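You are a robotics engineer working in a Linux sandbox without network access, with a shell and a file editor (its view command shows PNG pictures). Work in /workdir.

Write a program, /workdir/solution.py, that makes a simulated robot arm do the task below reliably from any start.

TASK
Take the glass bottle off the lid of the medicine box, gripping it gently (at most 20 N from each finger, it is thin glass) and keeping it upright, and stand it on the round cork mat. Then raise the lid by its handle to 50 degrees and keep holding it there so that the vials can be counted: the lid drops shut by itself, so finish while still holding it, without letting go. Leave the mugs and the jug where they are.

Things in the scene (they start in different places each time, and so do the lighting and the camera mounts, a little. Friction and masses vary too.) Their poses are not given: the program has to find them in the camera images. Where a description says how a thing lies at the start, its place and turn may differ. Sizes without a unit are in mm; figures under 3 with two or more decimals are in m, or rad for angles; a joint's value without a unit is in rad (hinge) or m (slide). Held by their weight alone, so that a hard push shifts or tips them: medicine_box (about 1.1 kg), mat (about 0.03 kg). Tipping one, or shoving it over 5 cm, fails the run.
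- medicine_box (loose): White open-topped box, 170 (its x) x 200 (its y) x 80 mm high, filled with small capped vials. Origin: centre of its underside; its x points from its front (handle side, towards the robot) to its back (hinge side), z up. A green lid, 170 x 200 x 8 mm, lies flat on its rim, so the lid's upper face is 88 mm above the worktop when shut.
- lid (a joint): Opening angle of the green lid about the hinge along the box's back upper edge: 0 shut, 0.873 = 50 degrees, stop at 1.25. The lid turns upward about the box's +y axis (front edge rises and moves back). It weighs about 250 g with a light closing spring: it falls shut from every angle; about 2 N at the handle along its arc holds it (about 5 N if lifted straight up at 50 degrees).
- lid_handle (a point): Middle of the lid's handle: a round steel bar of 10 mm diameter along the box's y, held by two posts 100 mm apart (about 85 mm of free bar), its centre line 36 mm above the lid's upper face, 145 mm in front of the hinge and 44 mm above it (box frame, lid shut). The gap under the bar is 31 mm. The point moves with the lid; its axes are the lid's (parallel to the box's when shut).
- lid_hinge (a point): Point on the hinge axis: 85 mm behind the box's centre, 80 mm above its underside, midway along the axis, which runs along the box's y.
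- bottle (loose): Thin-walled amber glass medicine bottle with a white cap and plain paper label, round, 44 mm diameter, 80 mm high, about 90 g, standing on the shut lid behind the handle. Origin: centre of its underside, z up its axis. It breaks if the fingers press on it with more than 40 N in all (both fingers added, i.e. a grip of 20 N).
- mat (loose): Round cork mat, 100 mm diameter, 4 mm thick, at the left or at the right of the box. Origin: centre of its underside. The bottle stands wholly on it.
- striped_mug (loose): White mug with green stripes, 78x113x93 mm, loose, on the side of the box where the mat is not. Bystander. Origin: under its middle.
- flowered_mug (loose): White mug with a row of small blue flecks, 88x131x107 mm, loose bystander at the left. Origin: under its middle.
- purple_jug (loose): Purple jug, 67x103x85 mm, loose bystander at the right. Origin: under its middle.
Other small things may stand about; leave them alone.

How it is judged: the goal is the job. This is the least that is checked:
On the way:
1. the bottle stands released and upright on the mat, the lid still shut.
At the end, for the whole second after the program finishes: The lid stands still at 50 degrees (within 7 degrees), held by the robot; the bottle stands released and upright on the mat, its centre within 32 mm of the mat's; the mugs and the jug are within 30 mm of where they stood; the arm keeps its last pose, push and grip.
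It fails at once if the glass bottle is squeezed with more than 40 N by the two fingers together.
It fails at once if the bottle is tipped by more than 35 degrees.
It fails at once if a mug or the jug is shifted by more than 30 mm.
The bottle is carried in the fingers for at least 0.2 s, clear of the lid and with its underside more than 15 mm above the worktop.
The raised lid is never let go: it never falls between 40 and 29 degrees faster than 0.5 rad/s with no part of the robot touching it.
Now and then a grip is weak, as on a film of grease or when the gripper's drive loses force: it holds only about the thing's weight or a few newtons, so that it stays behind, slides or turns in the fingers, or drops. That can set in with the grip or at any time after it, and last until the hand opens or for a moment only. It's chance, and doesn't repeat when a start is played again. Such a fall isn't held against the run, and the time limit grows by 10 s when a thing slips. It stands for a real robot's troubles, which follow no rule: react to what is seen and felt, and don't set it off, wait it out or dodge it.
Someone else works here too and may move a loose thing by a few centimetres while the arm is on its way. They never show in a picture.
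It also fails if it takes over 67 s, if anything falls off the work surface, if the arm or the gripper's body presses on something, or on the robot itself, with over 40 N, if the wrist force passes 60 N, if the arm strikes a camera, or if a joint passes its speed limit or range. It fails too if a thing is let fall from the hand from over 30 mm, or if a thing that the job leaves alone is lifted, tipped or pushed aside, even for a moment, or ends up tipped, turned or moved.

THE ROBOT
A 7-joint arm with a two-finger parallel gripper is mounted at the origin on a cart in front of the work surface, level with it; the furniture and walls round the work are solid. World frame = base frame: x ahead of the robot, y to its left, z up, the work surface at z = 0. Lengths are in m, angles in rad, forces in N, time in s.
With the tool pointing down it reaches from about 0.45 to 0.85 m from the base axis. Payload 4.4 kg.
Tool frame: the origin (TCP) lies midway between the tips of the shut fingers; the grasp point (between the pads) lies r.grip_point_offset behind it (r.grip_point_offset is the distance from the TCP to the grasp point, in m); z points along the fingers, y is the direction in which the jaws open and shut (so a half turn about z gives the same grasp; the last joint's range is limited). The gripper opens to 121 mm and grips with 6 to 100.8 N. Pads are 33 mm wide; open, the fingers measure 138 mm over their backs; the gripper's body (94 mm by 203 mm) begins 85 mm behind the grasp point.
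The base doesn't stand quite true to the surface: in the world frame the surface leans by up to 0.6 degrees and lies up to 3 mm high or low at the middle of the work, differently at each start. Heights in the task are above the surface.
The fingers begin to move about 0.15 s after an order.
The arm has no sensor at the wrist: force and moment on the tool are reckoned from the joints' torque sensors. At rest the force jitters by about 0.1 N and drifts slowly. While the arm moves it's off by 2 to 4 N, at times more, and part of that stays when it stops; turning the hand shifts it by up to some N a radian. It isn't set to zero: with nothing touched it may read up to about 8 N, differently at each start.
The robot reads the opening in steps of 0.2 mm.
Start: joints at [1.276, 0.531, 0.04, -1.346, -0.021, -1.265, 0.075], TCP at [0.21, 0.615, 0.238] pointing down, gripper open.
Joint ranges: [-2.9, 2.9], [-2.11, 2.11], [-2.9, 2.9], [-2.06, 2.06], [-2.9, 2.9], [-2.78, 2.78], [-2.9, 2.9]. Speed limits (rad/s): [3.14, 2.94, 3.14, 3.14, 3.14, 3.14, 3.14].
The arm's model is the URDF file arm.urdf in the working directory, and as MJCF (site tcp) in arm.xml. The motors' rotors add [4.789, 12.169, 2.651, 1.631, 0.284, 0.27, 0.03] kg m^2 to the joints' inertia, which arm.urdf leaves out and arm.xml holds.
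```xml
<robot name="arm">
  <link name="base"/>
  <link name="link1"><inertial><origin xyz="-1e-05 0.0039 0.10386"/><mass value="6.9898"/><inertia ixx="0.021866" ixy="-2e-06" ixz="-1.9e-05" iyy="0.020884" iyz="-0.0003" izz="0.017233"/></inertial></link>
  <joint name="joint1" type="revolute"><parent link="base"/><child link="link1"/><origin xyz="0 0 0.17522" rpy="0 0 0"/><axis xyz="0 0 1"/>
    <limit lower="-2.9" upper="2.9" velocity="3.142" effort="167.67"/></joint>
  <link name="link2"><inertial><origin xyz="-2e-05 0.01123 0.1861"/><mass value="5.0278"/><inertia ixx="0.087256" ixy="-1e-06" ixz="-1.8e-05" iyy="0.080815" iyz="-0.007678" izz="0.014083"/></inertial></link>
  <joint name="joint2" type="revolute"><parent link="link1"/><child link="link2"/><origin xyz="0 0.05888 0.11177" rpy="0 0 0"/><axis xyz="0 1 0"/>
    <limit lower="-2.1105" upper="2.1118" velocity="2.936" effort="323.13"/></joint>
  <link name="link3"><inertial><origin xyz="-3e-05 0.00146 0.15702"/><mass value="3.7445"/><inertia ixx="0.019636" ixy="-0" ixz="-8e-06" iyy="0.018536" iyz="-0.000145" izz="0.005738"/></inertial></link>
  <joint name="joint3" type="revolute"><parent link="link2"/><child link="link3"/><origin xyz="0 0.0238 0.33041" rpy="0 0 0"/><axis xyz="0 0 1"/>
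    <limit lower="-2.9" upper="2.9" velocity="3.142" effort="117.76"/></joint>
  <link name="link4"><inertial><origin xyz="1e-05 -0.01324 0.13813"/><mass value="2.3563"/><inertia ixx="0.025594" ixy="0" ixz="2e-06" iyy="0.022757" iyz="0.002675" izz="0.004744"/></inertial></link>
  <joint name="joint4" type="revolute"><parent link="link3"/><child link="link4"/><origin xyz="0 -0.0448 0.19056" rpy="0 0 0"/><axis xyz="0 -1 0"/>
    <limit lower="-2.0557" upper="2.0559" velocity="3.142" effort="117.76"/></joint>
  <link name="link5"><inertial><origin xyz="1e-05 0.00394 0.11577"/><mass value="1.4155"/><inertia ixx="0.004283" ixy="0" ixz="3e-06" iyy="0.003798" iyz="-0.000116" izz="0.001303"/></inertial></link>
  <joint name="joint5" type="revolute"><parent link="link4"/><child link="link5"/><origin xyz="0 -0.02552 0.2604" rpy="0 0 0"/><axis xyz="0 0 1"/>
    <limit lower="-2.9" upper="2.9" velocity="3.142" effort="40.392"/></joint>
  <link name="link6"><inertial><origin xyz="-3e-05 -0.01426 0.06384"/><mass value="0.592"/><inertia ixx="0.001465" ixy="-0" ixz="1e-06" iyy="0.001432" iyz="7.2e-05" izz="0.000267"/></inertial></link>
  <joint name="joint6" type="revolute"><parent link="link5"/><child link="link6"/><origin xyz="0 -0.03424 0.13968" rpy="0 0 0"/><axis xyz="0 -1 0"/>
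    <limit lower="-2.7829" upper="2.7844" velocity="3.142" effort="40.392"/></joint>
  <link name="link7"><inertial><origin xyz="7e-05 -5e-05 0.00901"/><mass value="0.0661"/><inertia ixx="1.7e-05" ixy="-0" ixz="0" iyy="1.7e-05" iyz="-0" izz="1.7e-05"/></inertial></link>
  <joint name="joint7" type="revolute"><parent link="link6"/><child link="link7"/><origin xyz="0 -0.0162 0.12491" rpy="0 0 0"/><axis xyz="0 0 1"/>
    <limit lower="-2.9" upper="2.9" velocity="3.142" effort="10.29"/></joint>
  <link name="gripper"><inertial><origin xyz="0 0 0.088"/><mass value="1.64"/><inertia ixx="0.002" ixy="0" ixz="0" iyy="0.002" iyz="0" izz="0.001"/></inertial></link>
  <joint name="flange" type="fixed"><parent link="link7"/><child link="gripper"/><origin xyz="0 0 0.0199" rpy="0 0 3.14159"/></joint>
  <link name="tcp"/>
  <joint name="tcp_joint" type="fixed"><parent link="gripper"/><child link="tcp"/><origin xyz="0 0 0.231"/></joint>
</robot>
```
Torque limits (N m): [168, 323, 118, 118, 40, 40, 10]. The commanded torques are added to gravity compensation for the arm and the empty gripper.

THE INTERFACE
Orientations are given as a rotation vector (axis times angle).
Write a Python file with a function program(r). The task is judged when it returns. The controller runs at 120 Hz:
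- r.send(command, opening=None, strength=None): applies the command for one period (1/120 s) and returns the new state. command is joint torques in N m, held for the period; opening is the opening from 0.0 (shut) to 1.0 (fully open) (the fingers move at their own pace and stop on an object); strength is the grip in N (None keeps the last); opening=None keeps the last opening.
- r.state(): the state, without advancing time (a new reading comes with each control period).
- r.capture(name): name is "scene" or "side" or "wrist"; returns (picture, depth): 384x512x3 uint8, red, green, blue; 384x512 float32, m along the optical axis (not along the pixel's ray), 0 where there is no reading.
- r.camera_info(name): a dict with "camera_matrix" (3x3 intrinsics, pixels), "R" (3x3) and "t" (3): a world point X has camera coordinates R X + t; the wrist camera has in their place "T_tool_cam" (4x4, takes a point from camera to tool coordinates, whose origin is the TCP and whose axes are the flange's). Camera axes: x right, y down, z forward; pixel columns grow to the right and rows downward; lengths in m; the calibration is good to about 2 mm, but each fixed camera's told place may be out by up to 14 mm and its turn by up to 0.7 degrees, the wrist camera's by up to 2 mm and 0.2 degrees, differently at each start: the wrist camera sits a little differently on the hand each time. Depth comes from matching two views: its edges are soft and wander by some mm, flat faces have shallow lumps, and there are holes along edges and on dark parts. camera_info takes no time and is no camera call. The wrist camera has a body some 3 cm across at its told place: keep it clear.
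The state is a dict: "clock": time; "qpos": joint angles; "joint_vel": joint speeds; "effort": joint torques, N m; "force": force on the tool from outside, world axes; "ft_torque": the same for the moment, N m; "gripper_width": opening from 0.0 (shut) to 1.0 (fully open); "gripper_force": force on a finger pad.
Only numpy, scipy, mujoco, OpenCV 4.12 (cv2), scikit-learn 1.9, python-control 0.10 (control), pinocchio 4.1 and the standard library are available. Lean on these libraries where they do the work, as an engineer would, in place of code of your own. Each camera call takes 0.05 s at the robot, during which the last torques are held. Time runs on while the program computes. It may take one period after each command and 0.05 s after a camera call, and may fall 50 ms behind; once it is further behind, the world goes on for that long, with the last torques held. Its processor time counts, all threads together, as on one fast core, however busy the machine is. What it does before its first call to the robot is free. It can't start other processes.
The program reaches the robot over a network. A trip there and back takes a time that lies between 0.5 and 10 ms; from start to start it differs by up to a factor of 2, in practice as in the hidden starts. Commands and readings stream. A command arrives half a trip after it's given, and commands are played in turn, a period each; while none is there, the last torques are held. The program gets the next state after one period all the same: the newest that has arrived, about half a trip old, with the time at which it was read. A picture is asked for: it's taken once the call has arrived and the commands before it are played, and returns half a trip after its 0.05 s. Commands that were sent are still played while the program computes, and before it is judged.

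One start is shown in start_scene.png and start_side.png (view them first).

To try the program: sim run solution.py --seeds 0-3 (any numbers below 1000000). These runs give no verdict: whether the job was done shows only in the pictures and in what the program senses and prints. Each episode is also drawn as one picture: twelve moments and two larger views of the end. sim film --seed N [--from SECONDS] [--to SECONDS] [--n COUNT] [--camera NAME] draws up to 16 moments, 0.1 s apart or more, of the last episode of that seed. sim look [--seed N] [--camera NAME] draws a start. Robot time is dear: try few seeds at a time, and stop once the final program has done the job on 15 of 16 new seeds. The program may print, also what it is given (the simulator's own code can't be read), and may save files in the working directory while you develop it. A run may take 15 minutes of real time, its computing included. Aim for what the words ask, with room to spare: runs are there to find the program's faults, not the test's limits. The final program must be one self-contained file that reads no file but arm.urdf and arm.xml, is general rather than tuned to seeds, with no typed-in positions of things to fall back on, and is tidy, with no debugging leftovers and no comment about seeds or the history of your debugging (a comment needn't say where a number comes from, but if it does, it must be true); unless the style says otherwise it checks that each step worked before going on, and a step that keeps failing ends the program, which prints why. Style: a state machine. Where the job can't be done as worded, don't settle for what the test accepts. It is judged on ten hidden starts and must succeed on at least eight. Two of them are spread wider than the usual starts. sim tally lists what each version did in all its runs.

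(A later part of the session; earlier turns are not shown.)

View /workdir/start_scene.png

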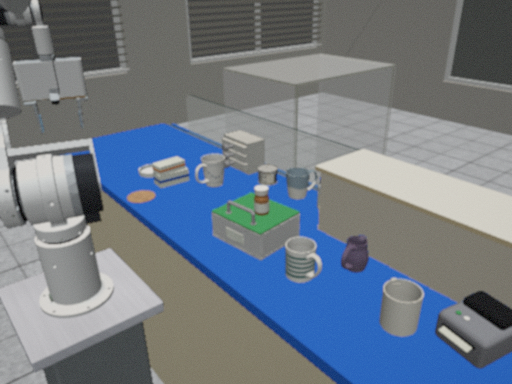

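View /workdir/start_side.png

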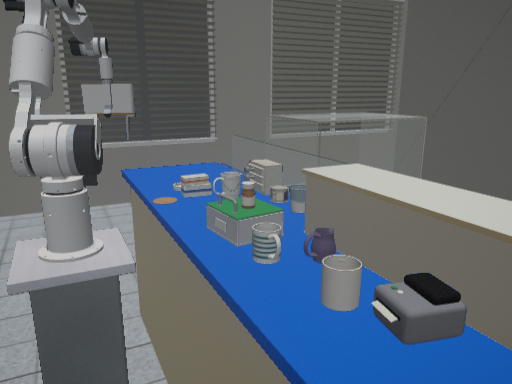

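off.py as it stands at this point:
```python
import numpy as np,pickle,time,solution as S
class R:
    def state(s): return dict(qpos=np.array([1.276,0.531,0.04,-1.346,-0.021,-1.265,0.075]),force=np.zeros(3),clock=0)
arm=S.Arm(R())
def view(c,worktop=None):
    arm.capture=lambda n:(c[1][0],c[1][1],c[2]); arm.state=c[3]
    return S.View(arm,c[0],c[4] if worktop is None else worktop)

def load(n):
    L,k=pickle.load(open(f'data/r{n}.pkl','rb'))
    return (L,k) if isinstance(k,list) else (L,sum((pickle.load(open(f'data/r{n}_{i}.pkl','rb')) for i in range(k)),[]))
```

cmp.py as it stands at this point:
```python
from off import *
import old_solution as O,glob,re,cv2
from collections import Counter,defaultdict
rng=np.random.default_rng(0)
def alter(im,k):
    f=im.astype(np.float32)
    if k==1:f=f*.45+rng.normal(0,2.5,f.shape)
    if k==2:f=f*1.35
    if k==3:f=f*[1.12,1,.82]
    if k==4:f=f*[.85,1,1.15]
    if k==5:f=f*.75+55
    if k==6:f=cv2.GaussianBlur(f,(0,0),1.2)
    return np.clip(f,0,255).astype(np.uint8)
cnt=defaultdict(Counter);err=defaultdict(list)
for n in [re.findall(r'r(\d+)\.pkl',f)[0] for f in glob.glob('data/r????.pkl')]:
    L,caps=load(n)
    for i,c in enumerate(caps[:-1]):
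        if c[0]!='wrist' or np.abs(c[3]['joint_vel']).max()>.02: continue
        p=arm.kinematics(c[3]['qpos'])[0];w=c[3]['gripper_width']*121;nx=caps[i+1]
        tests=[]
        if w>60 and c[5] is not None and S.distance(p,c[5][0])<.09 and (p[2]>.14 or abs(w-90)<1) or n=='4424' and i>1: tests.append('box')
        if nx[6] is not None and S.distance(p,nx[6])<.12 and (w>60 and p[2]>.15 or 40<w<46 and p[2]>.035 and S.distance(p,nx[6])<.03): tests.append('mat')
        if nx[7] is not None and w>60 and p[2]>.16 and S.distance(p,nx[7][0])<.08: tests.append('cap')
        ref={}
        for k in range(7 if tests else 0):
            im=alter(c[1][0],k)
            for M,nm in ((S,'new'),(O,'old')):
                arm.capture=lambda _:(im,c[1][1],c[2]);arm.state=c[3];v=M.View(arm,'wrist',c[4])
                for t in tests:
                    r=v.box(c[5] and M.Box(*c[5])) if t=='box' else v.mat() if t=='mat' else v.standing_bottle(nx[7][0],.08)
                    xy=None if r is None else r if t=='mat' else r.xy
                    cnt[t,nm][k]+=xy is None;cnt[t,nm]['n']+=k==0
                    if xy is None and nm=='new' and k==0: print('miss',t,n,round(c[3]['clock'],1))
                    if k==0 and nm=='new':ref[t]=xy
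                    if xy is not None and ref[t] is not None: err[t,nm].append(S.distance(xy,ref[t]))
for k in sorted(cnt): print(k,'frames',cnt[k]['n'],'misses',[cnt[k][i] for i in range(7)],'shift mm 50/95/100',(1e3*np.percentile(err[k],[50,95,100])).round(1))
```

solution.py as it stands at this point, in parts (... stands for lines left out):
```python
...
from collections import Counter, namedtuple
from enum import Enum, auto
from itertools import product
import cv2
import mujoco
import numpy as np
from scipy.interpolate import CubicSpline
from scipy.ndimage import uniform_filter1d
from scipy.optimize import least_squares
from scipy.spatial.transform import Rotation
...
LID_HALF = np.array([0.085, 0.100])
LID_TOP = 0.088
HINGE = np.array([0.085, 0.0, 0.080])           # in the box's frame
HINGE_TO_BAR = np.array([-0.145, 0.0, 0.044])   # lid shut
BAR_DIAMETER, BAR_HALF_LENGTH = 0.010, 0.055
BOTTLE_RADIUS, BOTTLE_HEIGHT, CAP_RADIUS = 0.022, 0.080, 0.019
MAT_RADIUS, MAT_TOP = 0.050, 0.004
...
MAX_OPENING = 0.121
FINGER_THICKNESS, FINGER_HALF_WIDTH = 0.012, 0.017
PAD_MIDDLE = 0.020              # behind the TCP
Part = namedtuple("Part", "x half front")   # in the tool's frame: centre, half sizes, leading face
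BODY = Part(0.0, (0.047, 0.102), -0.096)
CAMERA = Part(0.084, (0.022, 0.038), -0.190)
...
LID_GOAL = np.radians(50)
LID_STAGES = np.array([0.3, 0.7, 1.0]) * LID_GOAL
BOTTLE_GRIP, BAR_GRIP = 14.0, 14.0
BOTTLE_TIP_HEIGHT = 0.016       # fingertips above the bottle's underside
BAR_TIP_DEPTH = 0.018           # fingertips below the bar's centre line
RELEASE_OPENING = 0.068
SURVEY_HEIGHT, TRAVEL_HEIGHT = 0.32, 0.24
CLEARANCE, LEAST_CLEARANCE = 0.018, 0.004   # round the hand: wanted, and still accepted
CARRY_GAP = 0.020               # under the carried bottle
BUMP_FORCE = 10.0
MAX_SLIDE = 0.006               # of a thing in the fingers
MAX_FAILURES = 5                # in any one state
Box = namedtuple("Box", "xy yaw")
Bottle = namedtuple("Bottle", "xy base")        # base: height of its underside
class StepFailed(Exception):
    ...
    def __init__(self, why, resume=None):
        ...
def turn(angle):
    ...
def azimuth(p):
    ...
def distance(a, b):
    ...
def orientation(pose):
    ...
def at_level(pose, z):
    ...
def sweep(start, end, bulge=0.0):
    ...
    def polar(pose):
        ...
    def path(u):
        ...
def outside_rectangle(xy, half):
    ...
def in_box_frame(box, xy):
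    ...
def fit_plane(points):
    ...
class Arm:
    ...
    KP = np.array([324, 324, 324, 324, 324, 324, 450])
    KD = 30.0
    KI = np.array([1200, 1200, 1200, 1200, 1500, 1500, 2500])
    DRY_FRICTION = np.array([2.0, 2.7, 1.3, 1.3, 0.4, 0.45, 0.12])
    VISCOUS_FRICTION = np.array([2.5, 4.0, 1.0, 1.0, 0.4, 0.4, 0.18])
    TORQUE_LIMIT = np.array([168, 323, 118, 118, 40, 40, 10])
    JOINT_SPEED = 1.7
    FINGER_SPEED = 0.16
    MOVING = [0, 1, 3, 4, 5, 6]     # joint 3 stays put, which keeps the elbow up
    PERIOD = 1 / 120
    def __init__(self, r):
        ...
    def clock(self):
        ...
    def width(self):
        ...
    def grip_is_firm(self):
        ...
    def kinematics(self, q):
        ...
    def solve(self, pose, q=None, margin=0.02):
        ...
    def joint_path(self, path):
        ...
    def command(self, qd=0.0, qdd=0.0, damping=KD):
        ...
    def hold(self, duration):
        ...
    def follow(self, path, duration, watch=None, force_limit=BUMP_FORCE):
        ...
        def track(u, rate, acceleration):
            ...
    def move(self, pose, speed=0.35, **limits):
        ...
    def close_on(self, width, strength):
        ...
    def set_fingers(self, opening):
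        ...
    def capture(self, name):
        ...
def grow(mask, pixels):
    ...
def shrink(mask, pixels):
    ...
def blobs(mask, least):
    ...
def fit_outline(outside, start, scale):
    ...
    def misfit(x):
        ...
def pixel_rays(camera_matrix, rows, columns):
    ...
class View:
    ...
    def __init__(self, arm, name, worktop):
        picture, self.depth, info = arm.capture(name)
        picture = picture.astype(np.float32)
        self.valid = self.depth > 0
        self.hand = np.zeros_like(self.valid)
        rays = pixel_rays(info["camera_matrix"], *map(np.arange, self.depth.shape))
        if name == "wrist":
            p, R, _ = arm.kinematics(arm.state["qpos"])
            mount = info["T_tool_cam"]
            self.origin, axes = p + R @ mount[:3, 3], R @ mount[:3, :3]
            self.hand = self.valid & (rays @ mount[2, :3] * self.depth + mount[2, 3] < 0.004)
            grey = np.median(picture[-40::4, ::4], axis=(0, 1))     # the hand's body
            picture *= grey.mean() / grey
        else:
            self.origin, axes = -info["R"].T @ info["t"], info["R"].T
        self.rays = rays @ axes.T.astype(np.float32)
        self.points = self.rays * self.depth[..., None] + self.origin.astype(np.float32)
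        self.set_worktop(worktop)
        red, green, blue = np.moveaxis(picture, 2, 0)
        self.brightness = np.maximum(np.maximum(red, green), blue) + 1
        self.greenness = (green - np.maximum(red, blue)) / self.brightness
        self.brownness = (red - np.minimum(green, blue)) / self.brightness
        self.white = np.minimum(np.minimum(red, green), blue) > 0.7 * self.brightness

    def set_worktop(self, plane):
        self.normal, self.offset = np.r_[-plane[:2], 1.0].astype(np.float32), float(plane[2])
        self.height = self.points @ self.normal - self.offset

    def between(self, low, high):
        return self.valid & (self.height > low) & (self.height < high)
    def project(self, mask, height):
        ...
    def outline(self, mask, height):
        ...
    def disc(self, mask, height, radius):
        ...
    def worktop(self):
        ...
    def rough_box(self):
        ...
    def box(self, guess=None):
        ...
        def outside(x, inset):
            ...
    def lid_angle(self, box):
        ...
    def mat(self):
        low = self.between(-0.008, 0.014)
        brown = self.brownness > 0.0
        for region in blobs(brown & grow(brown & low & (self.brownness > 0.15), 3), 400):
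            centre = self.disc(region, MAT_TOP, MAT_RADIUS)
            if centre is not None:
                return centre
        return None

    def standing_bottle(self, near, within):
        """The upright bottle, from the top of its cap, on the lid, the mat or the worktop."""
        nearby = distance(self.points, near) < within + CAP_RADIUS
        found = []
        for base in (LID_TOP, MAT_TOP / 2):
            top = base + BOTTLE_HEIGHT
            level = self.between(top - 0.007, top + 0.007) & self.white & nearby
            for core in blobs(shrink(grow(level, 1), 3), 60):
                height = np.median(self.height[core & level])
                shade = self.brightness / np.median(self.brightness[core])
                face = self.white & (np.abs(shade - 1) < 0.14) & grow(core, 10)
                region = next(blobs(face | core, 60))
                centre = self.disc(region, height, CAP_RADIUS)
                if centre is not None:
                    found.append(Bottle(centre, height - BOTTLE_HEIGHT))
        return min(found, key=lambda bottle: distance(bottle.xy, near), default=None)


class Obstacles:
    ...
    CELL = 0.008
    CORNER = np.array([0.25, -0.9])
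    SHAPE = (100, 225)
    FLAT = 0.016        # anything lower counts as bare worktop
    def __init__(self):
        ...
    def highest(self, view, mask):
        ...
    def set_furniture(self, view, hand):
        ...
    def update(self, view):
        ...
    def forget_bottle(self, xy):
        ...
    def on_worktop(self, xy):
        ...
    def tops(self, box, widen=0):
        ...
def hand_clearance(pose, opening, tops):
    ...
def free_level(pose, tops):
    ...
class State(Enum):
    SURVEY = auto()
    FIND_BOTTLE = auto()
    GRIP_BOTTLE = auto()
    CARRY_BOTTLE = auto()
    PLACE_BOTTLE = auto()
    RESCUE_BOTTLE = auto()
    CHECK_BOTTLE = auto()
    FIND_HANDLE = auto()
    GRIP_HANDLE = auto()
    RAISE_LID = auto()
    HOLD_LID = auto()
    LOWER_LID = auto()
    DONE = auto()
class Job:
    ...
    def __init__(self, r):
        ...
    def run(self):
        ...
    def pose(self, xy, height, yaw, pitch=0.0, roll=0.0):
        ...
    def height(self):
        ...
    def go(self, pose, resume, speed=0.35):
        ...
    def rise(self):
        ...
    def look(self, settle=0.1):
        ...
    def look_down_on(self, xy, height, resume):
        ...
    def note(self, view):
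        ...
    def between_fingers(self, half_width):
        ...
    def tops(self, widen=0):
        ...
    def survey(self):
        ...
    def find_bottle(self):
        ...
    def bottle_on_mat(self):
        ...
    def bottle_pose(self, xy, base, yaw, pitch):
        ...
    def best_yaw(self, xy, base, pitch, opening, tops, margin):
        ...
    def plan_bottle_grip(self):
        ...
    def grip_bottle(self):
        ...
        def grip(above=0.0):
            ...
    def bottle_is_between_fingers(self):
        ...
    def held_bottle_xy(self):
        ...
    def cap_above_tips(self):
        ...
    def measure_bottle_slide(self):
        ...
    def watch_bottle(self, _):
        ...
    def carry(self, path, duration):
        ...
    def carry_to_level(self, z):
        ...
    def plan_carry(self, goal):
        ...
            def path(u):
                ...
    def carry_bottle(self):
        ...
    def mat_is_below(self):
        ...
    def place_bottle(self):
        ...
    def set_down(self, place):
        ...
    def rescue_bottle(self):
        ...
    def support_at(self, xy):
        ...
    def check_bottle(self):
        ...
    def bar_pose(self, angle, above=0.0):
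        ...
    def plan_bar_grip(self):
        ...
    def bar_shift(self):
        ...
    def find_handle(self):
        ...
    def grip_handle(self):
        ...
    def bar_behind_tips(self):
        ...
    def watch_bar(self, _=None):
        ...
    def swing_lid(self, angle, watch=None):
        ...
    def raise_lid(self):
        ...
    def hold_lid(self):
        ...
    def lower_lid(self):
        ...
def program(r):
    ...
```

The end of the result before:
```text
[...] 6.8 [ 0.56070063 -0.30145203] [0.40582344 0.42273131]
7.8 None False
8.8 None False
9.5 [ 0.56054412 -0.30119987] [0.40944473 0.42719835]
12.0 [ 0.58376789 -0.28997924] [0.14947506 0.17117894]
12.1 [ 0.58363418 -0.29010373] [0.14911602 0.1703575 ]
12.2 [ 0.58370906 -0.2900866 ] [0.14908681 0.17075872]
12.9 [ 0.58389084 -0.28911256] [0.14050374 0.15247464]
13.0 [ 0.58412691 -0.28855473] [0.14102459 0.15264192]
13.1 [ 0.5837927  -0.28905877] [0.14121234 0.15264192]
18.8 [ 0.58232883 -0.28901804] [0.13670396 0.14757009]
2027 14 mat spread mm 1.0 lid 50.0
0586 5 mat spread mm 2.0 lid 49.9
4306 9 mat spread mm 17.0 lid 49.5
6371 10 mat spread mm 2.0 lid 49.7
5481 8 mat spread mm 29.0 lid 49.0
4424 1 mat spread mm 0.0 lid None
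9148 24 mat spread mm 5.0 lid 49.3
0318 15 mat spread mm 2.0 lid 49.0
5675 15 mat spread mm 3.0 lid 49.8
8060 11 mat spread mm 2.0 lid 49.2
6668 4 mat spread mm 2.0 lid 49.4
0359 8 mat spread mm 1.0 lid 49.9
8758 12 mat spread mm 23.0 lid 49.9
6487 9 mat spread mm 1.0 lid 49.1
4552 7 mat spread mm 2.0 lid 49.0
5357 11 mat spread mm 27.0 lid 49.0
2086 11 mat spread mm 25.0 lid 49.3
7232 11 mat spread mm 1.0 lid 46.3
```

```bash
cd /workdir; sed -i 's/(self.brownness > 0.15)/(self.brownness > 0.08)/' solution.py
sed 's|self.greenness = (green - np.maximum(red, blue)) / self.brightness|self.greenness = (green - np.maximum(red, 0.88 * blue)) / self.brightness|' solution.py > old_solution.py
python3 - <<'E'
s=open('cmp.py').read()
s=s.replace("    if k==6:f=cv2.GaussianBlur(f,(0,0),1.2)\n","    if k==6:f=cv2.GaussianBlur(f,(0,0),1.2)\n    if k>=7:\n        v,u=np.indices(f.shape[:2]);f=f+np.exp(-((u-rng.uniform(180,330))**2+(v-rng.uniform(90,200))**2)/2/50**2)[...,None]*np.array([25,30,90])*(1 if k==7 else 1.4)\n").replace("range(7","range(9")
open('cmp.py','w').write(s)
E
python3 cmp.py
```

```text
miss mat 8060 10.9
miss mat 8060 11.1
('box', 'new') frames 109 misses [0, 0, 0, 0, 0, 0, 0, 2, 5] shift mm 50/95/100 [0.  0.7 3.6]
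('box', 'old') frames 109 misses [0, 0, 0, 0, 0, 0, 0, 0, 1] shift mm 50/95/100 [0.2 0.7 1.7]
('cap', 'new') frames 46 misses [0, 0, 3, 0, 0, 2, 0, 4, 3] shift mm 50/95/100 [0.1 0.6 3. ]
('cap', 'old') frames 46 misses [0, 0, 3, 0, 0, 2, 0, 4, 3] shift mm 50/95/100 [0.1 0.6 3. ]
('mat', 'new') frames 96 misses [2, 2, 2, 2, 2, 2, 2, 2, 2] shift mm 50/95/100 [0.000e+00 1.000e-01 3.438e+02]
('mat', 'old') frames 96 misses [2, 2, 2, 2, 2, 2, 2, 2, 2] shift mm 50/95/100 [0.000e+00 1.000e-01 3.438e+02]
```

```bash
cd /workdir; cp old_solution.py solution.py; python3 - <<'E'
s=open('cmp.py').read()
s=s.replace("((S,'new'),(O,'old'))","((S,'new'),)").replace("                    if k==0 and nm=='new':ref","                    if (t=='cap' and xy is None) or (t=='mat' and k and xy is not None and ref[t] is not None and S.distance(xy,ref[t])>.02): print(t,n,k,round(c[3]['clock'],1),xy); bad.append(cv2.putText(np.ascontiguousarray(im[:290,:,::-1]),f'{t} {k}',(5,25),0,.8,(0,255,255),2))\n                    if k==0 and nm=='new':ref").replace("cnt=default","bad=[];cnt=default")
s+="while len(bad)%4:bad.append(bad[0]*0)\ncv2.imwrite('m.png',np.vstack([np.hstack(bad[i:i+4]) for i in range(0,min(16,len(bad)),4)]))\n"
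open('cmp.py','w').write(s)
E
python3 cmp.py
```

View /workdir/m.png

```text
mat 5481 4 1.8 [0.50429011 0.60249183]
cap 5481 2 13.3 None
cap 5481 5 13.3 None
cap 5481 7 13.3 None
cap 5481 8 13.3 None
miss mat 8060 10.9
miss mat 8060 11.1
cap 8758 2 19.2 None
cap 8758 5 19.2 None
cap 8758 7 19.2 None
cap 8758 8 19.2 None
cap 6487 7 13.1 None
cap 2086 2 18.8 None
cap 2086 7 18.8 None
cap 2086 8 18.8 None
('box', 'new') frames 109 misses [0, 0, 0, 0, 0, 0, 0, 0, 1] shift mm 50/95/100 [0.  0.7 1.7]
('cap', 'new') frames 46 misses [0, 0, 3, 0, 0, 2, 0, 4, 3] shift mm 50/95/100 [0.1 0.6 3. ]
('mat', 'new') frames 96 misses [2, 2, 2, 2, 2, 2, 2, 2, 2] shift mm 50/95/100 [0.000e+00 1.000e-01 3.438e+02]
```

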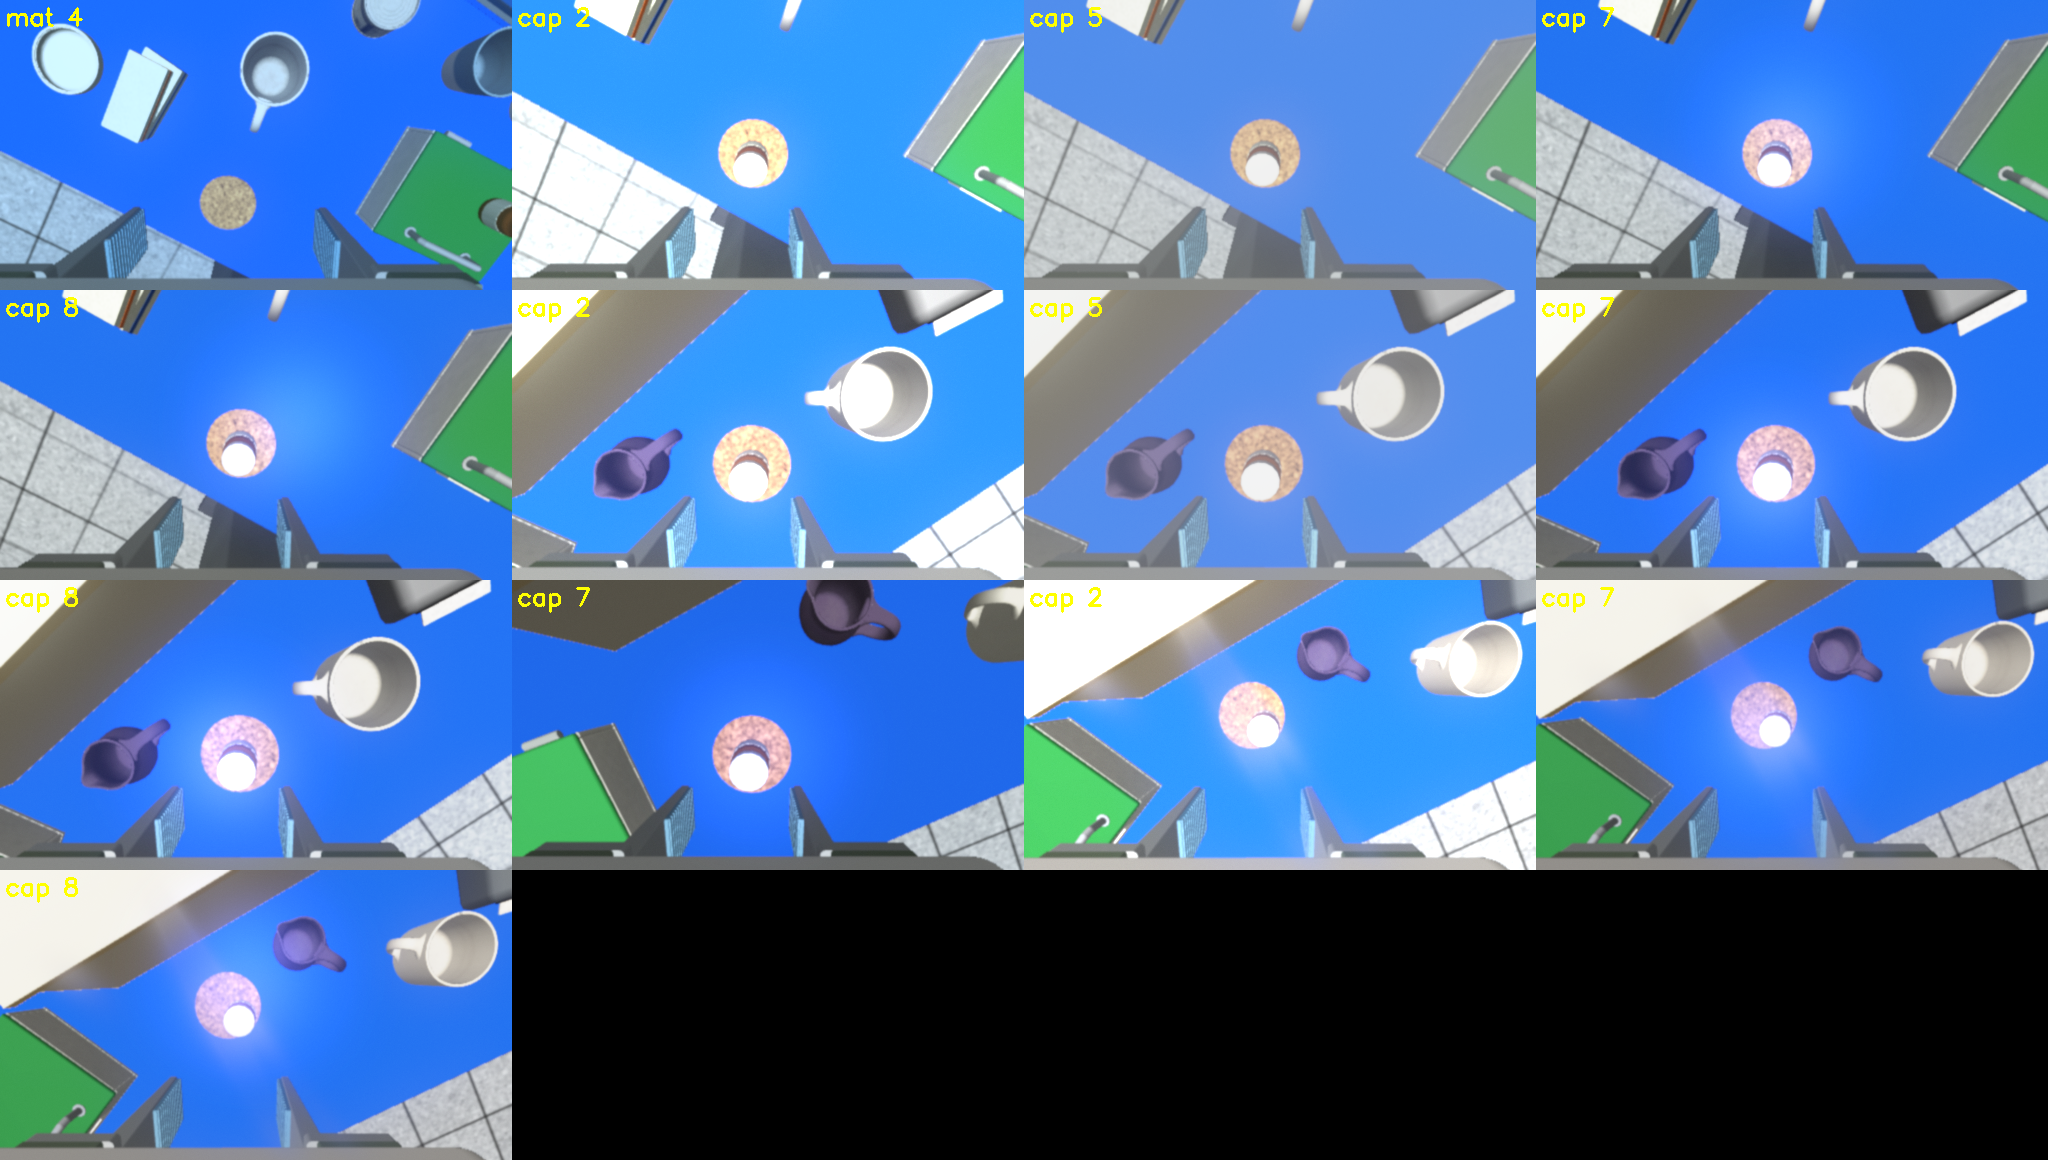

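```bash
cd /workdir; python3 - <<'E'
s=open('solution.py').read()
def rep(a,b,n=1):
    global s
    assert s.count(a)==n,(s.count(a),a)
    s=s.replace(a,b)
i=s.index("        self.brightness = ");j=s.index("    def set_worktop")
s=s[:i]+'''        brightness = np.maximum(np.maximum(red, green), blue) + 1
        self.paleness = np.minimum(np.minimum(red, green), blue)
        self.white = self.paleness > 0.7 * brightness
        # Both colour measures allow for glare, which adds mostly blue.
        self.greenness = (green - np.maximum(red, 0.88 * blue)) / brightness
        self.brownness = (red - np.minimum(green, blue)) / brightness

'''+s[j:]
rep('''                shade = self.brightness / np.median(self.brightness[core])
                face = self.white & (np.abs(shade - 1) < 0.14) & grow(core, 10)''','''                shade = self.paleness / np.median(self.paleness[core])
                face = (np.abs(shade - 1) < 0.12) & grow(core, 10)''')
rep('''            if centre is not None:
                return centre
        return None
''','''            if centre is not None and self.unevenness(centre) < 0.007:
                return centre
        return None

    def unevenness(self, centre):
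        """Spread of the heights on a mat-sized disc, which tells the mat from a dish with a rim."""
        clear = self.valid & ~grow(self.between(0.03, np.inf), 8)
        heights = self.height[clear & (distance(self.points, centre) < MAT_RADIUS)]
        return np.ptp(np.percentile(heights, [15, 85])) if len(heights) else np.inf
''')
open('solution.py','w').write(s)
E
python3 - <<'E'
from off import *
import glob,re
A=[];B=[]
for n in [re.findall(r'r(\d+)\.pkl',f)[0] for f in glob.glob('data/r????.pkl')]:
    L,caps=load(n);W=[c for c in caps if c[0]=='wrist' and np.abs(c[3]['joint_vel']).max()<.02]
    v=view(W[0]);k=v.white&v.between(-.01,.03)&(S.distance(v.points,(.5,.6))<.07)
    if k.sum()>500:B.append(v.unevenness(np.median(v.points[k,:2],0)))
    for c in W:
        v=view(c);u=v.unevenness;v.unevenness=lambda c:0;m=v.mat()
        if m is not None:A.append(u(m))
print('mat',len(A),np.percentile(A,[50,95,100]).round(4),'dish',np.sort(B).round(4))
E
python3 cmp.py 2>&1 | head -20; awk 'length>100' solution.py
```

```text
mat 185 [0.002  0.0026 0.0041] dish [0.0089 0.0089 0.0092 0.0094 0.0097 0.01   0.01   0.0102 0.0102 0.0102
 0.0103 0.0103 0.0103 0.0109 0.0112 0.0112 0.0113]
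miss mat 8060 10.9
miss mat 8060 11.1
cap 2086 2 18.8 None
('box', 'new') frames 109 misses [0, 0, 0, 0, 0, 0, 0, 0, 1] shift mm 50/95/100 [0.  0.7 1.7]
('cap', 'new') frames 46 misses [0, 0, 1, 0, 0, 0, 0, 0, 0] shift mm 50/95/100 [0.1 0.3 0.8]
('mat', 'new') frames 96 misses [2, 2, 2, 2, 2, 2, 2, 2, 2] shift mm 50/95/100 [0.  0.1 0.9]
```

```bash
cd /workdir; sed -n '1,/^class Obstacles/p' solution.py; python3 -m pyflakes solution.py 2>&1 | head
```

```text
"""Stand the glass bottle on the cork mat, then raise the box's lid to 50 degrees and hold it.

A hand pose is the vector [x, y, z, yaw, pitch, roll] of the TCP; with all three angles zero
the fingers point down and the wrist camera is on the side of +x. "Height" always means height
above the measured worktop.
"""
from collections import Counter, namedtuple
from enum import Enum, auto
from itertools import product

import cv2
import mujoco
import numpy as np
from scipy.interpolate import CubicSpline
from scipy.ndimage import uniform_filter1d
from scipy.optimize import least_squares
from scipy.spatial.transform import Rotation

cv2.setNumThreads(1)

# The things (m, rad).
LID_HALF = np.array([0.085, 0.100])
LID_TOP = 0.088
HINGE = np.array([0.085, 0.0, 0.080])           # in the box's frame
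HINGE_TO_BAR = np.array([-0.145, 0.0, 0.044])   # lid shut
BAR_DIAMETER, BAR_HALF_LENGTH = 0.010, 0.055
BOTTLE_RADIUS, BOTTLE_HEIGHT, CAP_RADIUS = 0.022, 0.080, 0.019
MAT_RADIUS, MAT_TOP = 0.050, 0.004

# The hand (m).
MAX_OPENING = 0.121
FINGER_THICKNESS, FINGER_HALF_WIDTH = 0.012, 0.017
PAD_MIDDLE = 0.020              # behind the TCP
Part = namedtuple("Part", "x half front")   # in the tool's frame: centre, half sizes, leading face
BODY = Part(0.0, (0.047, 0.102), -0.096)
CAMERA = Part(0.084, (0.022, 0.038), -0.190)

# How the job is done (m, rad, N).
LID_GOAL = np.radians(50)
LID_STAGES = np.array([0.3, 0.7, 1.0]) * LID_GOAL
BOTTLE_GRIP, BAR_GRIP = 14.0, 14.0
BOTTLE_TIP_HEIGHT = 0.016       # fingertips above the bottle's underside
BAR_TIP_DEPTH = 0.018           # fingertips below the bar's centre line
RELEASE_OPENING = 0.068
SURVEY_HEIGHT, TRAVEL_HEIGHT = 0.32, 0.24
CLEARANCE, LEAST_CLEARANCE = 0.018, 0.004   # round the hand: wanted, and still accepted
CARRY_GAP = 0.020               # under the carried bottle
BUMP_FORCE = 10.0
MAX_SLIDE = 0.006               # of a thing in the fingers
MAX_FAILURES = 5                # in any one state

Box = namedtuple("Box", "xy yaw")
Bottle = namedtuple("Bottle", "xy base")        # base: height of its underside


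class StepFailed(Exception):
    """A step's check did not pass; `resume` is the state to go on from, or None to give up."""

    def __init__(self, why, resume=None):
        super().__init__(why)
        self.resume = resume


# ---------------------------------------------------------------- geometry

def turn(angle):
    c, s = np.cos(angle), np.sin(angle)
    return np.array([[c, -s], [s, c]])


def azimuth(p):
    return np.arctan2(p[1], p[0])


def distance(a, b):
    return np.linalg.norm(np.asarray(a)[..., :2] - np.asarray(b)[..., :2], axis=-1)


def orientation(pose):
    return Rotation.from_euler("ZYX", pose[3:]).as_matrix() * [1, -1, -1]


def at_level(pose, z):
    return np.r_[pose[:2], z, pose[3:]]


def sweep(start, end, bulge=0.0):
    """Path u -> pose that swings round the base, its middle `bulge` farther out."""
    def polar(pose):
        return np.r_[np.hypot(*pose[:2]), azimuth(pose), pose[2:]]

    a, b = polar(start), polar(end)

    def path(u):
        c = a + u * (b - a)
        c[0] += bulge * np.sin(np.pi * u)
        return np.r_[c[0] * np.cos(c[1]), c[0] * np.sin(c[1]), c[2:]]
    return path


def outside_rectangle(xy, half):
    """Signed distance of points from the outline of a rectangle round the origin."""
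    d = np.abs(xy) - half
    return np.linalg.norm(np.maximum(d, 0), axis=-1) + np.minimum(d.max(axis=-1), 0)


def in_box_frame(box, xy):
    return (xy - box.xy) @ turn(box.yaw)


def fit_plane(points):
    """Coefficients of z = a x + b y + c, with the outliers trimmed."""
    terms = np.c_[points[:, :2], np.ones(len(points))]
    keep = np.ones(len(points), bool)
    for _ in range(4):
        plane = np.linalg.lstsq(terms[keep], points[keep, 2], rcond=None)[0]
        error = np.abs(terms @ plane - points[:, 2])
        keep = error <= 3 * np.median(error)
    return plane


# ---------------------------------------------------------------- the arm

class Arm:
    """Computed-torque tracking of hand paths, and the gripper."""

    KP = np.array([324, 324, 324, 324, 324, 324, 450])
    KD = 30.0
    KI = np.array([1200, 1200, 1200, 1200, 1500, 1500, 2500])
    DRY_FRICTION = np.array([2.0, 2.7, 1.3, 1.3, 0.4, 0.45, 0.12])
    VISCOUS_FRICTION = np.array([2.5, 4.0, 1.0, 1.0, 0.4, 0.4, 0.18])
    TORQUE_LIMIT = np.array([168, 323, 118, 118, 40, 40, 10])
    JOINT_SPEED = 1.7
    FINGER_SPEED = 0.16
    MOVING = [0, 1, 3, 4, 5, 6]     # joint 3 stays put, which keeps the elbow up
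    PERIOD = 1 / 120

    def __init__(self, r):
        self.r = r
        self.model = mujoco.MjModel.from_xml_path("arm.xml")
        self.model.opt.gravity[:] = 0
        self.model.opt.disableflags |= mujoco.mjtDisableBit.mjDSBL_CONSTRAINT
        self.data = mujoco.MjData(self.model)
        self.state = r.state()
        self.home = self.state["qpos"].copy()
        self.q = self.home.copy()
        p, R, _ = self.kinematics(self.q)
        self.pose = np.r_[p, Rotation.from_matrix(R * [1, -1, -1]).as_euler("ZYX")]
        self.progress = 0.0         # how far along its last path the hand got
        self.integral = np.zeros(7)
        self.force, self.pad_force = self.state["force"].copy(), 0.0
        self.opening, self.strength = MAX_OPENING, BOTTLE_GRIP

    @property
    def clock(self):
        return self.state["clock"]

    @property
    def width(self):
        return self.state["gripper_width"] * MAX_OPENING

    @property
    def grip_is_firm(self):
        return self.pad_force > 0.5 * self.strength

    def kinematics(self, q):
        self.data.qpos[:] = q
        mujoco.mj_kinematics(self.model, self.data)
        mujoco.mj_comPos(self.model, self.data)
        J = np.zeros((6, 7))
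        mujoco.mj_jacSite(self.model, self.data, J[:3], J[3:], 0)
        return self.data.site_xpos[0].copy(), self.data.site_xmat[0].reshape(3, 3).copy(), J

    def solve(self, pose, q=None, margin=0.02):
        """Joint angles for a pose, at least `margin` inside their ranges, or None."""
        if q is None:
            q = np.r_[azimuth(pose), self.home[1:6], azimuth(pose) - pose[3]]
        q, goal = q.copy(), orientation(pose)
        for _ in range(20):
            p, R, J = self.kinematics(q)
            error = np.r_[pose[:3] - p, cv2.Rodrigues(goal @ R.T)[0].ravel()]
            if np.abs(error).max() < 1e-6:
                return q if np.all(np.abs(q) < self.model.jnt_range[:, 1] - margin) else None
            step = np.linalg.solve(J[:, self.MOVING], error)
            q[self.MOVING] += step / max(1.0, np.abs(step).max() / 0.4)
        return None

    def joint_path(self, path):
        """Spline u -> joint angles from here along a path, or None if it is out of reach."""
        knots, joints = np.linspace(0, 1, 21), [self.q]
        for u in knots[1:]:
            joints.append(self.solve(path(u), joints[-1]))
            if joints[-1] is None:
                return None
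        return CubicSpline(knots, joints)

    def command(self, qd=0.0, qdd=0.0, damping=KD):
        """One control period towards self.q."""
        error = self.q - self.state["qpos"]
        self.integral = np.clip(self.integral + self.KI * error * self.PERIOD, -8, 8)
        self.data.qpos[:], self.data.qvel[:] = self.state["qpos"], qd
        self.data.qacc[:] = (qdd + self.KP * error + self.integral
                             + damping * (qd - self.state["joint_vel"]))
        mujoco.mj_inverse(self.model, self.data)
        torque = (self.data.qfrc_inverse + self.DRY_FRICTION * np.tanh(qd / 0.01)
                  + self.VISCOUS_FRICTION * qd)
        self.state = self.r.send(np.clip(torque, -self.TORQUE_LIMIT, self.TORQUE_LIMIT),
                                 opening=self.opening / MAX_OPENING, strength=self.strength)
        self.force += 0.4 * (self.state["force"] - self.force)
        self.pad_force += 0.2 * (self.state["gripper_force"] - self.pad_force)

    def hold(self, duration):
        """Stand still. The last torque may be held for long, so it omits the noisy damping."""
        end = self.clock + duration
        while self.clock < end:
            self.command()
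        self.command(damping=0.0)

    def follow(self, path, duration, watch=None, force_limit=BUMP_FORCE):
        """Follow path(0..1) with minimum jerk.

        Brakes early and returns the reason if watch(u) gives one, or "contact" if the force on
        the hand departs by more than force_limit from its drifting mean. Else returns None.
        """
        spline = self.joint_path(path)
        if spline is None:
            raise StepFailed(f"the way to {path(1.0)[:3].round(3)} is out of reach")
        duration = max(duration, 1.875 * np.abs(spline(spline.x, 1)).max() / self.JOINT_SPEED)

        def track(u, rate, acceleration):
            self.q, slope = spline(u), spline(u, 1)
            self.command(slope * rate, slope * acceleration + spline(u, 2) * rate ** 2)

        self.command()
        self.command()
        start, force, reason, s = self.clock, self.force.copy(), None, 0.0
        while s < 1 and not reason:
            s = min((self.clock - start) / duration, 1.0)
            u = s ** 3 * (10 - 15 * s + 6 * s * s)
            rate = 30 * (s * (1 - s)) ** 2 / duration
            track(u, rate, 60 * s * (1 - s) * (1 - 2 * s) / duration ** 2)
            force += (self.force - force) * self.PERIOD / 0.5
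            if np.linalg.norm(self.force - force) > force_limit:
                reason = "contact"
            elif watch:
                reason = watch(u)
        if reason:
            u = min(u + rate * (self.clock - start - s * duration), 1.0)
            braking = np.abs(spline(u, 1)).max() * rate / (10.0 if reason == "contact" else 4.0)
            steps = int(braking / self.PERIOD) + 1
            for left in range(steps - 1, -1, -1):
                track(u, rate * left / steps, -rate / (steps * self.PERIOD))
                u = min(u + rate * left / steps * self.PERIOD, 1.0)
        if reason == "contact":     # stay where the hand has got to, so as not to keep pushing
            passed = np.linspace(0, u, 200)
            u = passed[np.argmin(np.linalg.norm(spline(passed) - self.state["qpos"], axis=1))]
        self.q, self.pose, self.progress = spline(u), path(u), u
        self.command()
        return reason

    def move(self, pose, speed=0.35, **limits):
        """Sweep to a pose at about `speed` on average; returns as follow does."""
        length = np.linalg.norm(pose[:3] - self.pose[:3])
        angle = np.abs(pose[3:] - self.pose[3:]).max()
        if length < 2e-4 and angle < 2e-3:
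            return None
        duration = max(0.25, length / speed, 2.3 * np.sqrt(length), 1.0 * np.sqrt(angle))
        return self.follow(sweep(self.pose, pose), duration, **limits)

    def close_on(self, width, strength):
        """Shut the fingers on a thing of known width, meeting it slowly."""
        self.strength = strength
        self.opening = width + 0.010
        self.hold(max(self.width - self.opening, 0) / self.FINGER_SPEED)
        for self.opening in np.linspace(width + 0.010, width - 0.004, 40):
            self.command()
        self.set_fingers(0.0)

    def set_fingers(self, opening):
        """Order an opening and wait until the fingers have stopped."""
        self.opening = opening
        self.hold(0.25)
        for _ in range(20):
            before = self.width
            self.hold(0.06)
            if abs(self.width - before) < 0.0005:
                break

    def capture(self, name):
        picture, depth = self.r.capture(name)
        self.state = self.r.state()
        return picture, depth, self.r.camera_info(name)


# ---------------------------------------------------------------- seeing

def grow(mask, pixels):
    return cv2.dilate(mask.astype(np.uint8), np.ones((2 * pixels + 1,) * 2, np.uint8)) > 0


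def shrink(mask, pixels):
    return ~grow(~mask, pixels)


def blobs(mask, least):
    """Masks of the connected regions of at least `least` pixels, the largest first."""
    _, labels, stats, _ = cv2.connectedComponentsWithStats(mask.astype(np.uint8))
    areas = stats[1:, cv2.CC_STAT_AREA]
    return (labels == i + 1 for i in np.argsort(-areas) if areas[i] >= least)


def fit_outline(outside, start, scale):
    """Place a shape on edge points, given their signed distances outside(placement, inset).

    Blur and lighting shift a colour edge, so the shape may also shrink or swell a little.
    Returns the cost, the placement, that inset, and which of the points lie on the outline.
    """
    def misfit(x):
        return np.r_[outside(x[:-1], x[-1]), np.full(12, x[-1] - 0.001)]

    fit = least_squares(misfit, np.r_[start, 0.001], loss="cauchy", f_scale=0.002,
                        x_scale=np.r_[scale, 0.01], max_nfev=30)
    inset = np.clip(fit.x[-1], -0.002, 0.004)
    return fit.cost, fit.x[:-1], inset, np.abs(outside(fit.x[:-1], inset)) < 0.003


def pixel_rays(camera_matrix, rows, columns):
    v, u = np.meshgrid(rows, columns, indexing="ij")
    return (np.dstack([u, v, np.ones_like(u)]) @ np.linalg.inv(camera_matrix).T).astype(np.float32)


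class View:
    """A colour and depth picture placed in the world, and the things found in it."""

    def __init__(self, arm, name, worktop):
        picture, self.depth, info = arm.capture(name)
        picture = picture.astype(np.float32)
        self.valid = self.depth > 0
        self.hand = np.zeros_like(self.valid)
        rays = pixel_rays(info["camera_matrix"], *map(np.arange, self.depth.shape))
        if name == "wrist":
            p, R, _ = arm.kinematics(arm.state["qpos"])
            mount = info["T_tool_cam"]
            self.origin, axes = p + R @ mount[:3, 3], R @ mount[:3, :3]
            self.hand = self.valid & (rays @ mount[2, :3] * self.depth + mount[2, 3] < 0.004)
            grey = np.median(picture[-40::4, ::4], axis=(0, 1))     # the hand's body
            picture *= grey.mean() / grey
        else:
            self.origin, axes = -info["R"].T @ info["t"], info["R"].T
        self.rays = rays @ axes.T.astype(np.float32)
        self.points = self.rays * self.depth[..., None] + self.origin.astype(np.float32)
        self.set_worktop(worktop)
        red, green, blue = np.moveaxis(picture, 2, 0)
        brightness = np.maximum(np.maximum(red, green), blue) + 1
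        self.paleness = np.minimum(np.minimum(red, green), blue)
        self.white = self.paleness > 0.7 * brightness
        # Both colour measures allow for glare, which adds mostly blue.
        self.greenness = (green - np.maximum(red, 0.88 * blue)) / brightness
        self.brownness = (red - np.minimum(green, blue)) / brightness

    def set_worktop(self, plane):
        self.normal, self.offset = np.r_[-plane[:2], 1.0].astype(np.float32), float(plane[2])
        self.height = self.points @ self.normal - self.offset

    def between(self, low, high):
        return self.valid & (self.height > low) & (self.height < high)

    def project(self, mask, height):
        """Where the rays of the masked pixels meet the level at a height (x, y)."""
        rays = self.rays[mask]
        reach = (height + self.offset - self.origin @ self.normal) / (rays @ self.normal)
        return self.origin[:2] + rays[:, :2] * reach[:, None]

    def outline(self, mask, height):
        """Points on the edge of a flat region, except where something higher may hide it."""
        contours, _ = cv2.findContours(mask.astype(np.uint8), cv2.RETR_EXTERNAL,
                                       cv2.CHAIN_APPROX_NONE)
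        edge = cv2.drawContours(np.zeros(mask.shape, np.uint8), contours, -1, 1) > 0
        edge &= ~grow(self.between(height + 0.014, np.inf), 6)
        edge[:3] = edge[-3:] = edge[:, :3] = edge[:, -3:] = False
        return self.project(edge, height)

    def disc(self, mask, height, radius):
        """Centre of a level disc if the region is one, or a good part of one; else None."""
        edge = self.outline(mask, height)
        if len(edge) < 25:
            return None
        area = self.project(mask, height)
        _, centre, _, on_circle = fit_outline(lambda x, inset: distance(edge, x) - radius + inset,
                                              area.mean(axis=0), [0.01, 0.01])
        sectors = np.unique(np.floor(azimuth((edge[on_circle] - centre).T) / np.radians(15)))
        if (on_circle.mean() < 0.55 or len(sectors) < 7
                or np.mean(distance(area, centre) < radius + 0.004) < 0.9):
            return None
        return centre

    def worktop(self):
        points = self.points[shrink(self.between(-0.015, 0.015), 2)][::10]
        return fit_plane(points) if len(points) > 500 else None

    def rough_box(self):
        green = (self.greenness > 0.12) & self.between(LID_TOP - 0.045, LID_TOP + 0.045)
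        for region in blobs(grow(green, 1), 200):
            return np.median(self.points[region & green, :2], axis=0).astype(float)
        return None

    def box(self, guess=None):
        """The box, from the outline of its shut lid."""
        green = self.greenness > 0.10
        level = self.between(LID_TOP - 0.012, LID_TOP + 0.012)
        if np.count_nonzero(green & level) < 2000:
            return None
        region = next(blobs(green & grow(green & level, 6), 2000), None)
        edge = [] if region is None else self.outline(region, LID_TOP)
        if len(edge) < 100:
            return None
        centre, size, degrees = cv2.minAreaRect(edge.astype(np.float32))
        yaw = np.radians(degrees + (90 if size[0] > size[1] else 0))
        starts = [np.r_[centre, yaw]] + ([np.r_[guess.xy, guess.yaw]] if guess else [])

        def outside(x, inset):
            return outside_rectangle(in_box_frame(Box(x[:2], x[2]), edge), LID_HALF - inset)

        found = []
        for start in starts:
            cost, x, inset, on_outline = fit_outline(outside, start, [0.01, 0.01, 0.1])
            box = Box(x[:2], (x[2] + np.pi / 2) % np.pi - np.pi / 2)
            local, half = in_box_frame(box, edge[on_outline]), LID_HALF - inset
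            sides = np.sum(np.abs([local - half, local + half]) < 0.003, axis=1) > 30
            # A single corner does not tell the long side from the short one, but a guess does.
            needed = 2 if guess and abs(box.yaw - guess.yaw) < 0.4 else 3
            if on_outline.mean() > 0.6 and sides.sum() >= needed and sides.any(axis=0).all():
                found.append((cost, box))
        return min(found, key=lambda entry: entry[0])[1] if found else None

    def lid_angle(self, box):
        """Opening angle from the slope of the green face, or None if too little of it shows."""
        points = self.points[shrink(self.greenness > 0.10, 4) & self.valid][::5]
        points = points[outside_rectangle(in_box_frame(box, points[:, :2]), LID_HALF) < 0.02]
        if len(points) < 200:
            return None
        slope = (fit_plane(points)[:2] + self.normal[:2]) @ turn(box.yaw)
        return np.arctan(-slope[0])

    def mat(self):
        low = self.between(-0.008, 0.014)
        brown = self.brownness > 0.0
        for region in blobs(brown & grow(brown & low & (self.brownness > 0.08), 3), 400):
            centre = self.disc(region, MAT_TOP, MAT_RADIUS)
            if centre is not None and self.unevenness(centre) < 0.007:
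                return centre
        return None

    def unevenness(self, centre):
        """Spread of the heights on a mat-sized disc, which tells the mat from a dish with a rim."""
        clear = self.valid & ~grow(self.between(0.03, np.inf), 8)
        heights = self.height[clear & (distance(self.points, centre) < MAT_RADIUS)]
        return np.ptp(np.percentile(heights, [15, 85])) if len(heights) else np.inf

    def standing_bottle(self, near, within):
        """The upright bottle, from the top of its cap, on the lid, the mat or the worktop."""
        nearby = distance(self.points, near) < within + CAP_RADIUS
        found = []
        for base in (LID_TOP, MAT_TOP / 2):
            top = base + BOTTLE_HEIGHT
            level = self.between(top - 0.007, top + 0.007) & self.white & nearby
            for core in blobs(shrink(grow(level, 1), 3), 60):
                height = np.median(self.height[core & level])
                shade = self.paleness / np.median(self.paleness[core])
                face = (np.abs(shade - 1) < 0.12) & grow(core, 10)
                region = next(blobs(face | core, 60))
                centre = self.disc(region, height, CAP_RADIUS)
                if centre is not None:
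                    found.append(Bottle(centre, height - BOTTLE_HEIGHT))
        return min(found, key=lambda bottle: distance(bottle.xy, near), default=None)


class Obstacles:
```

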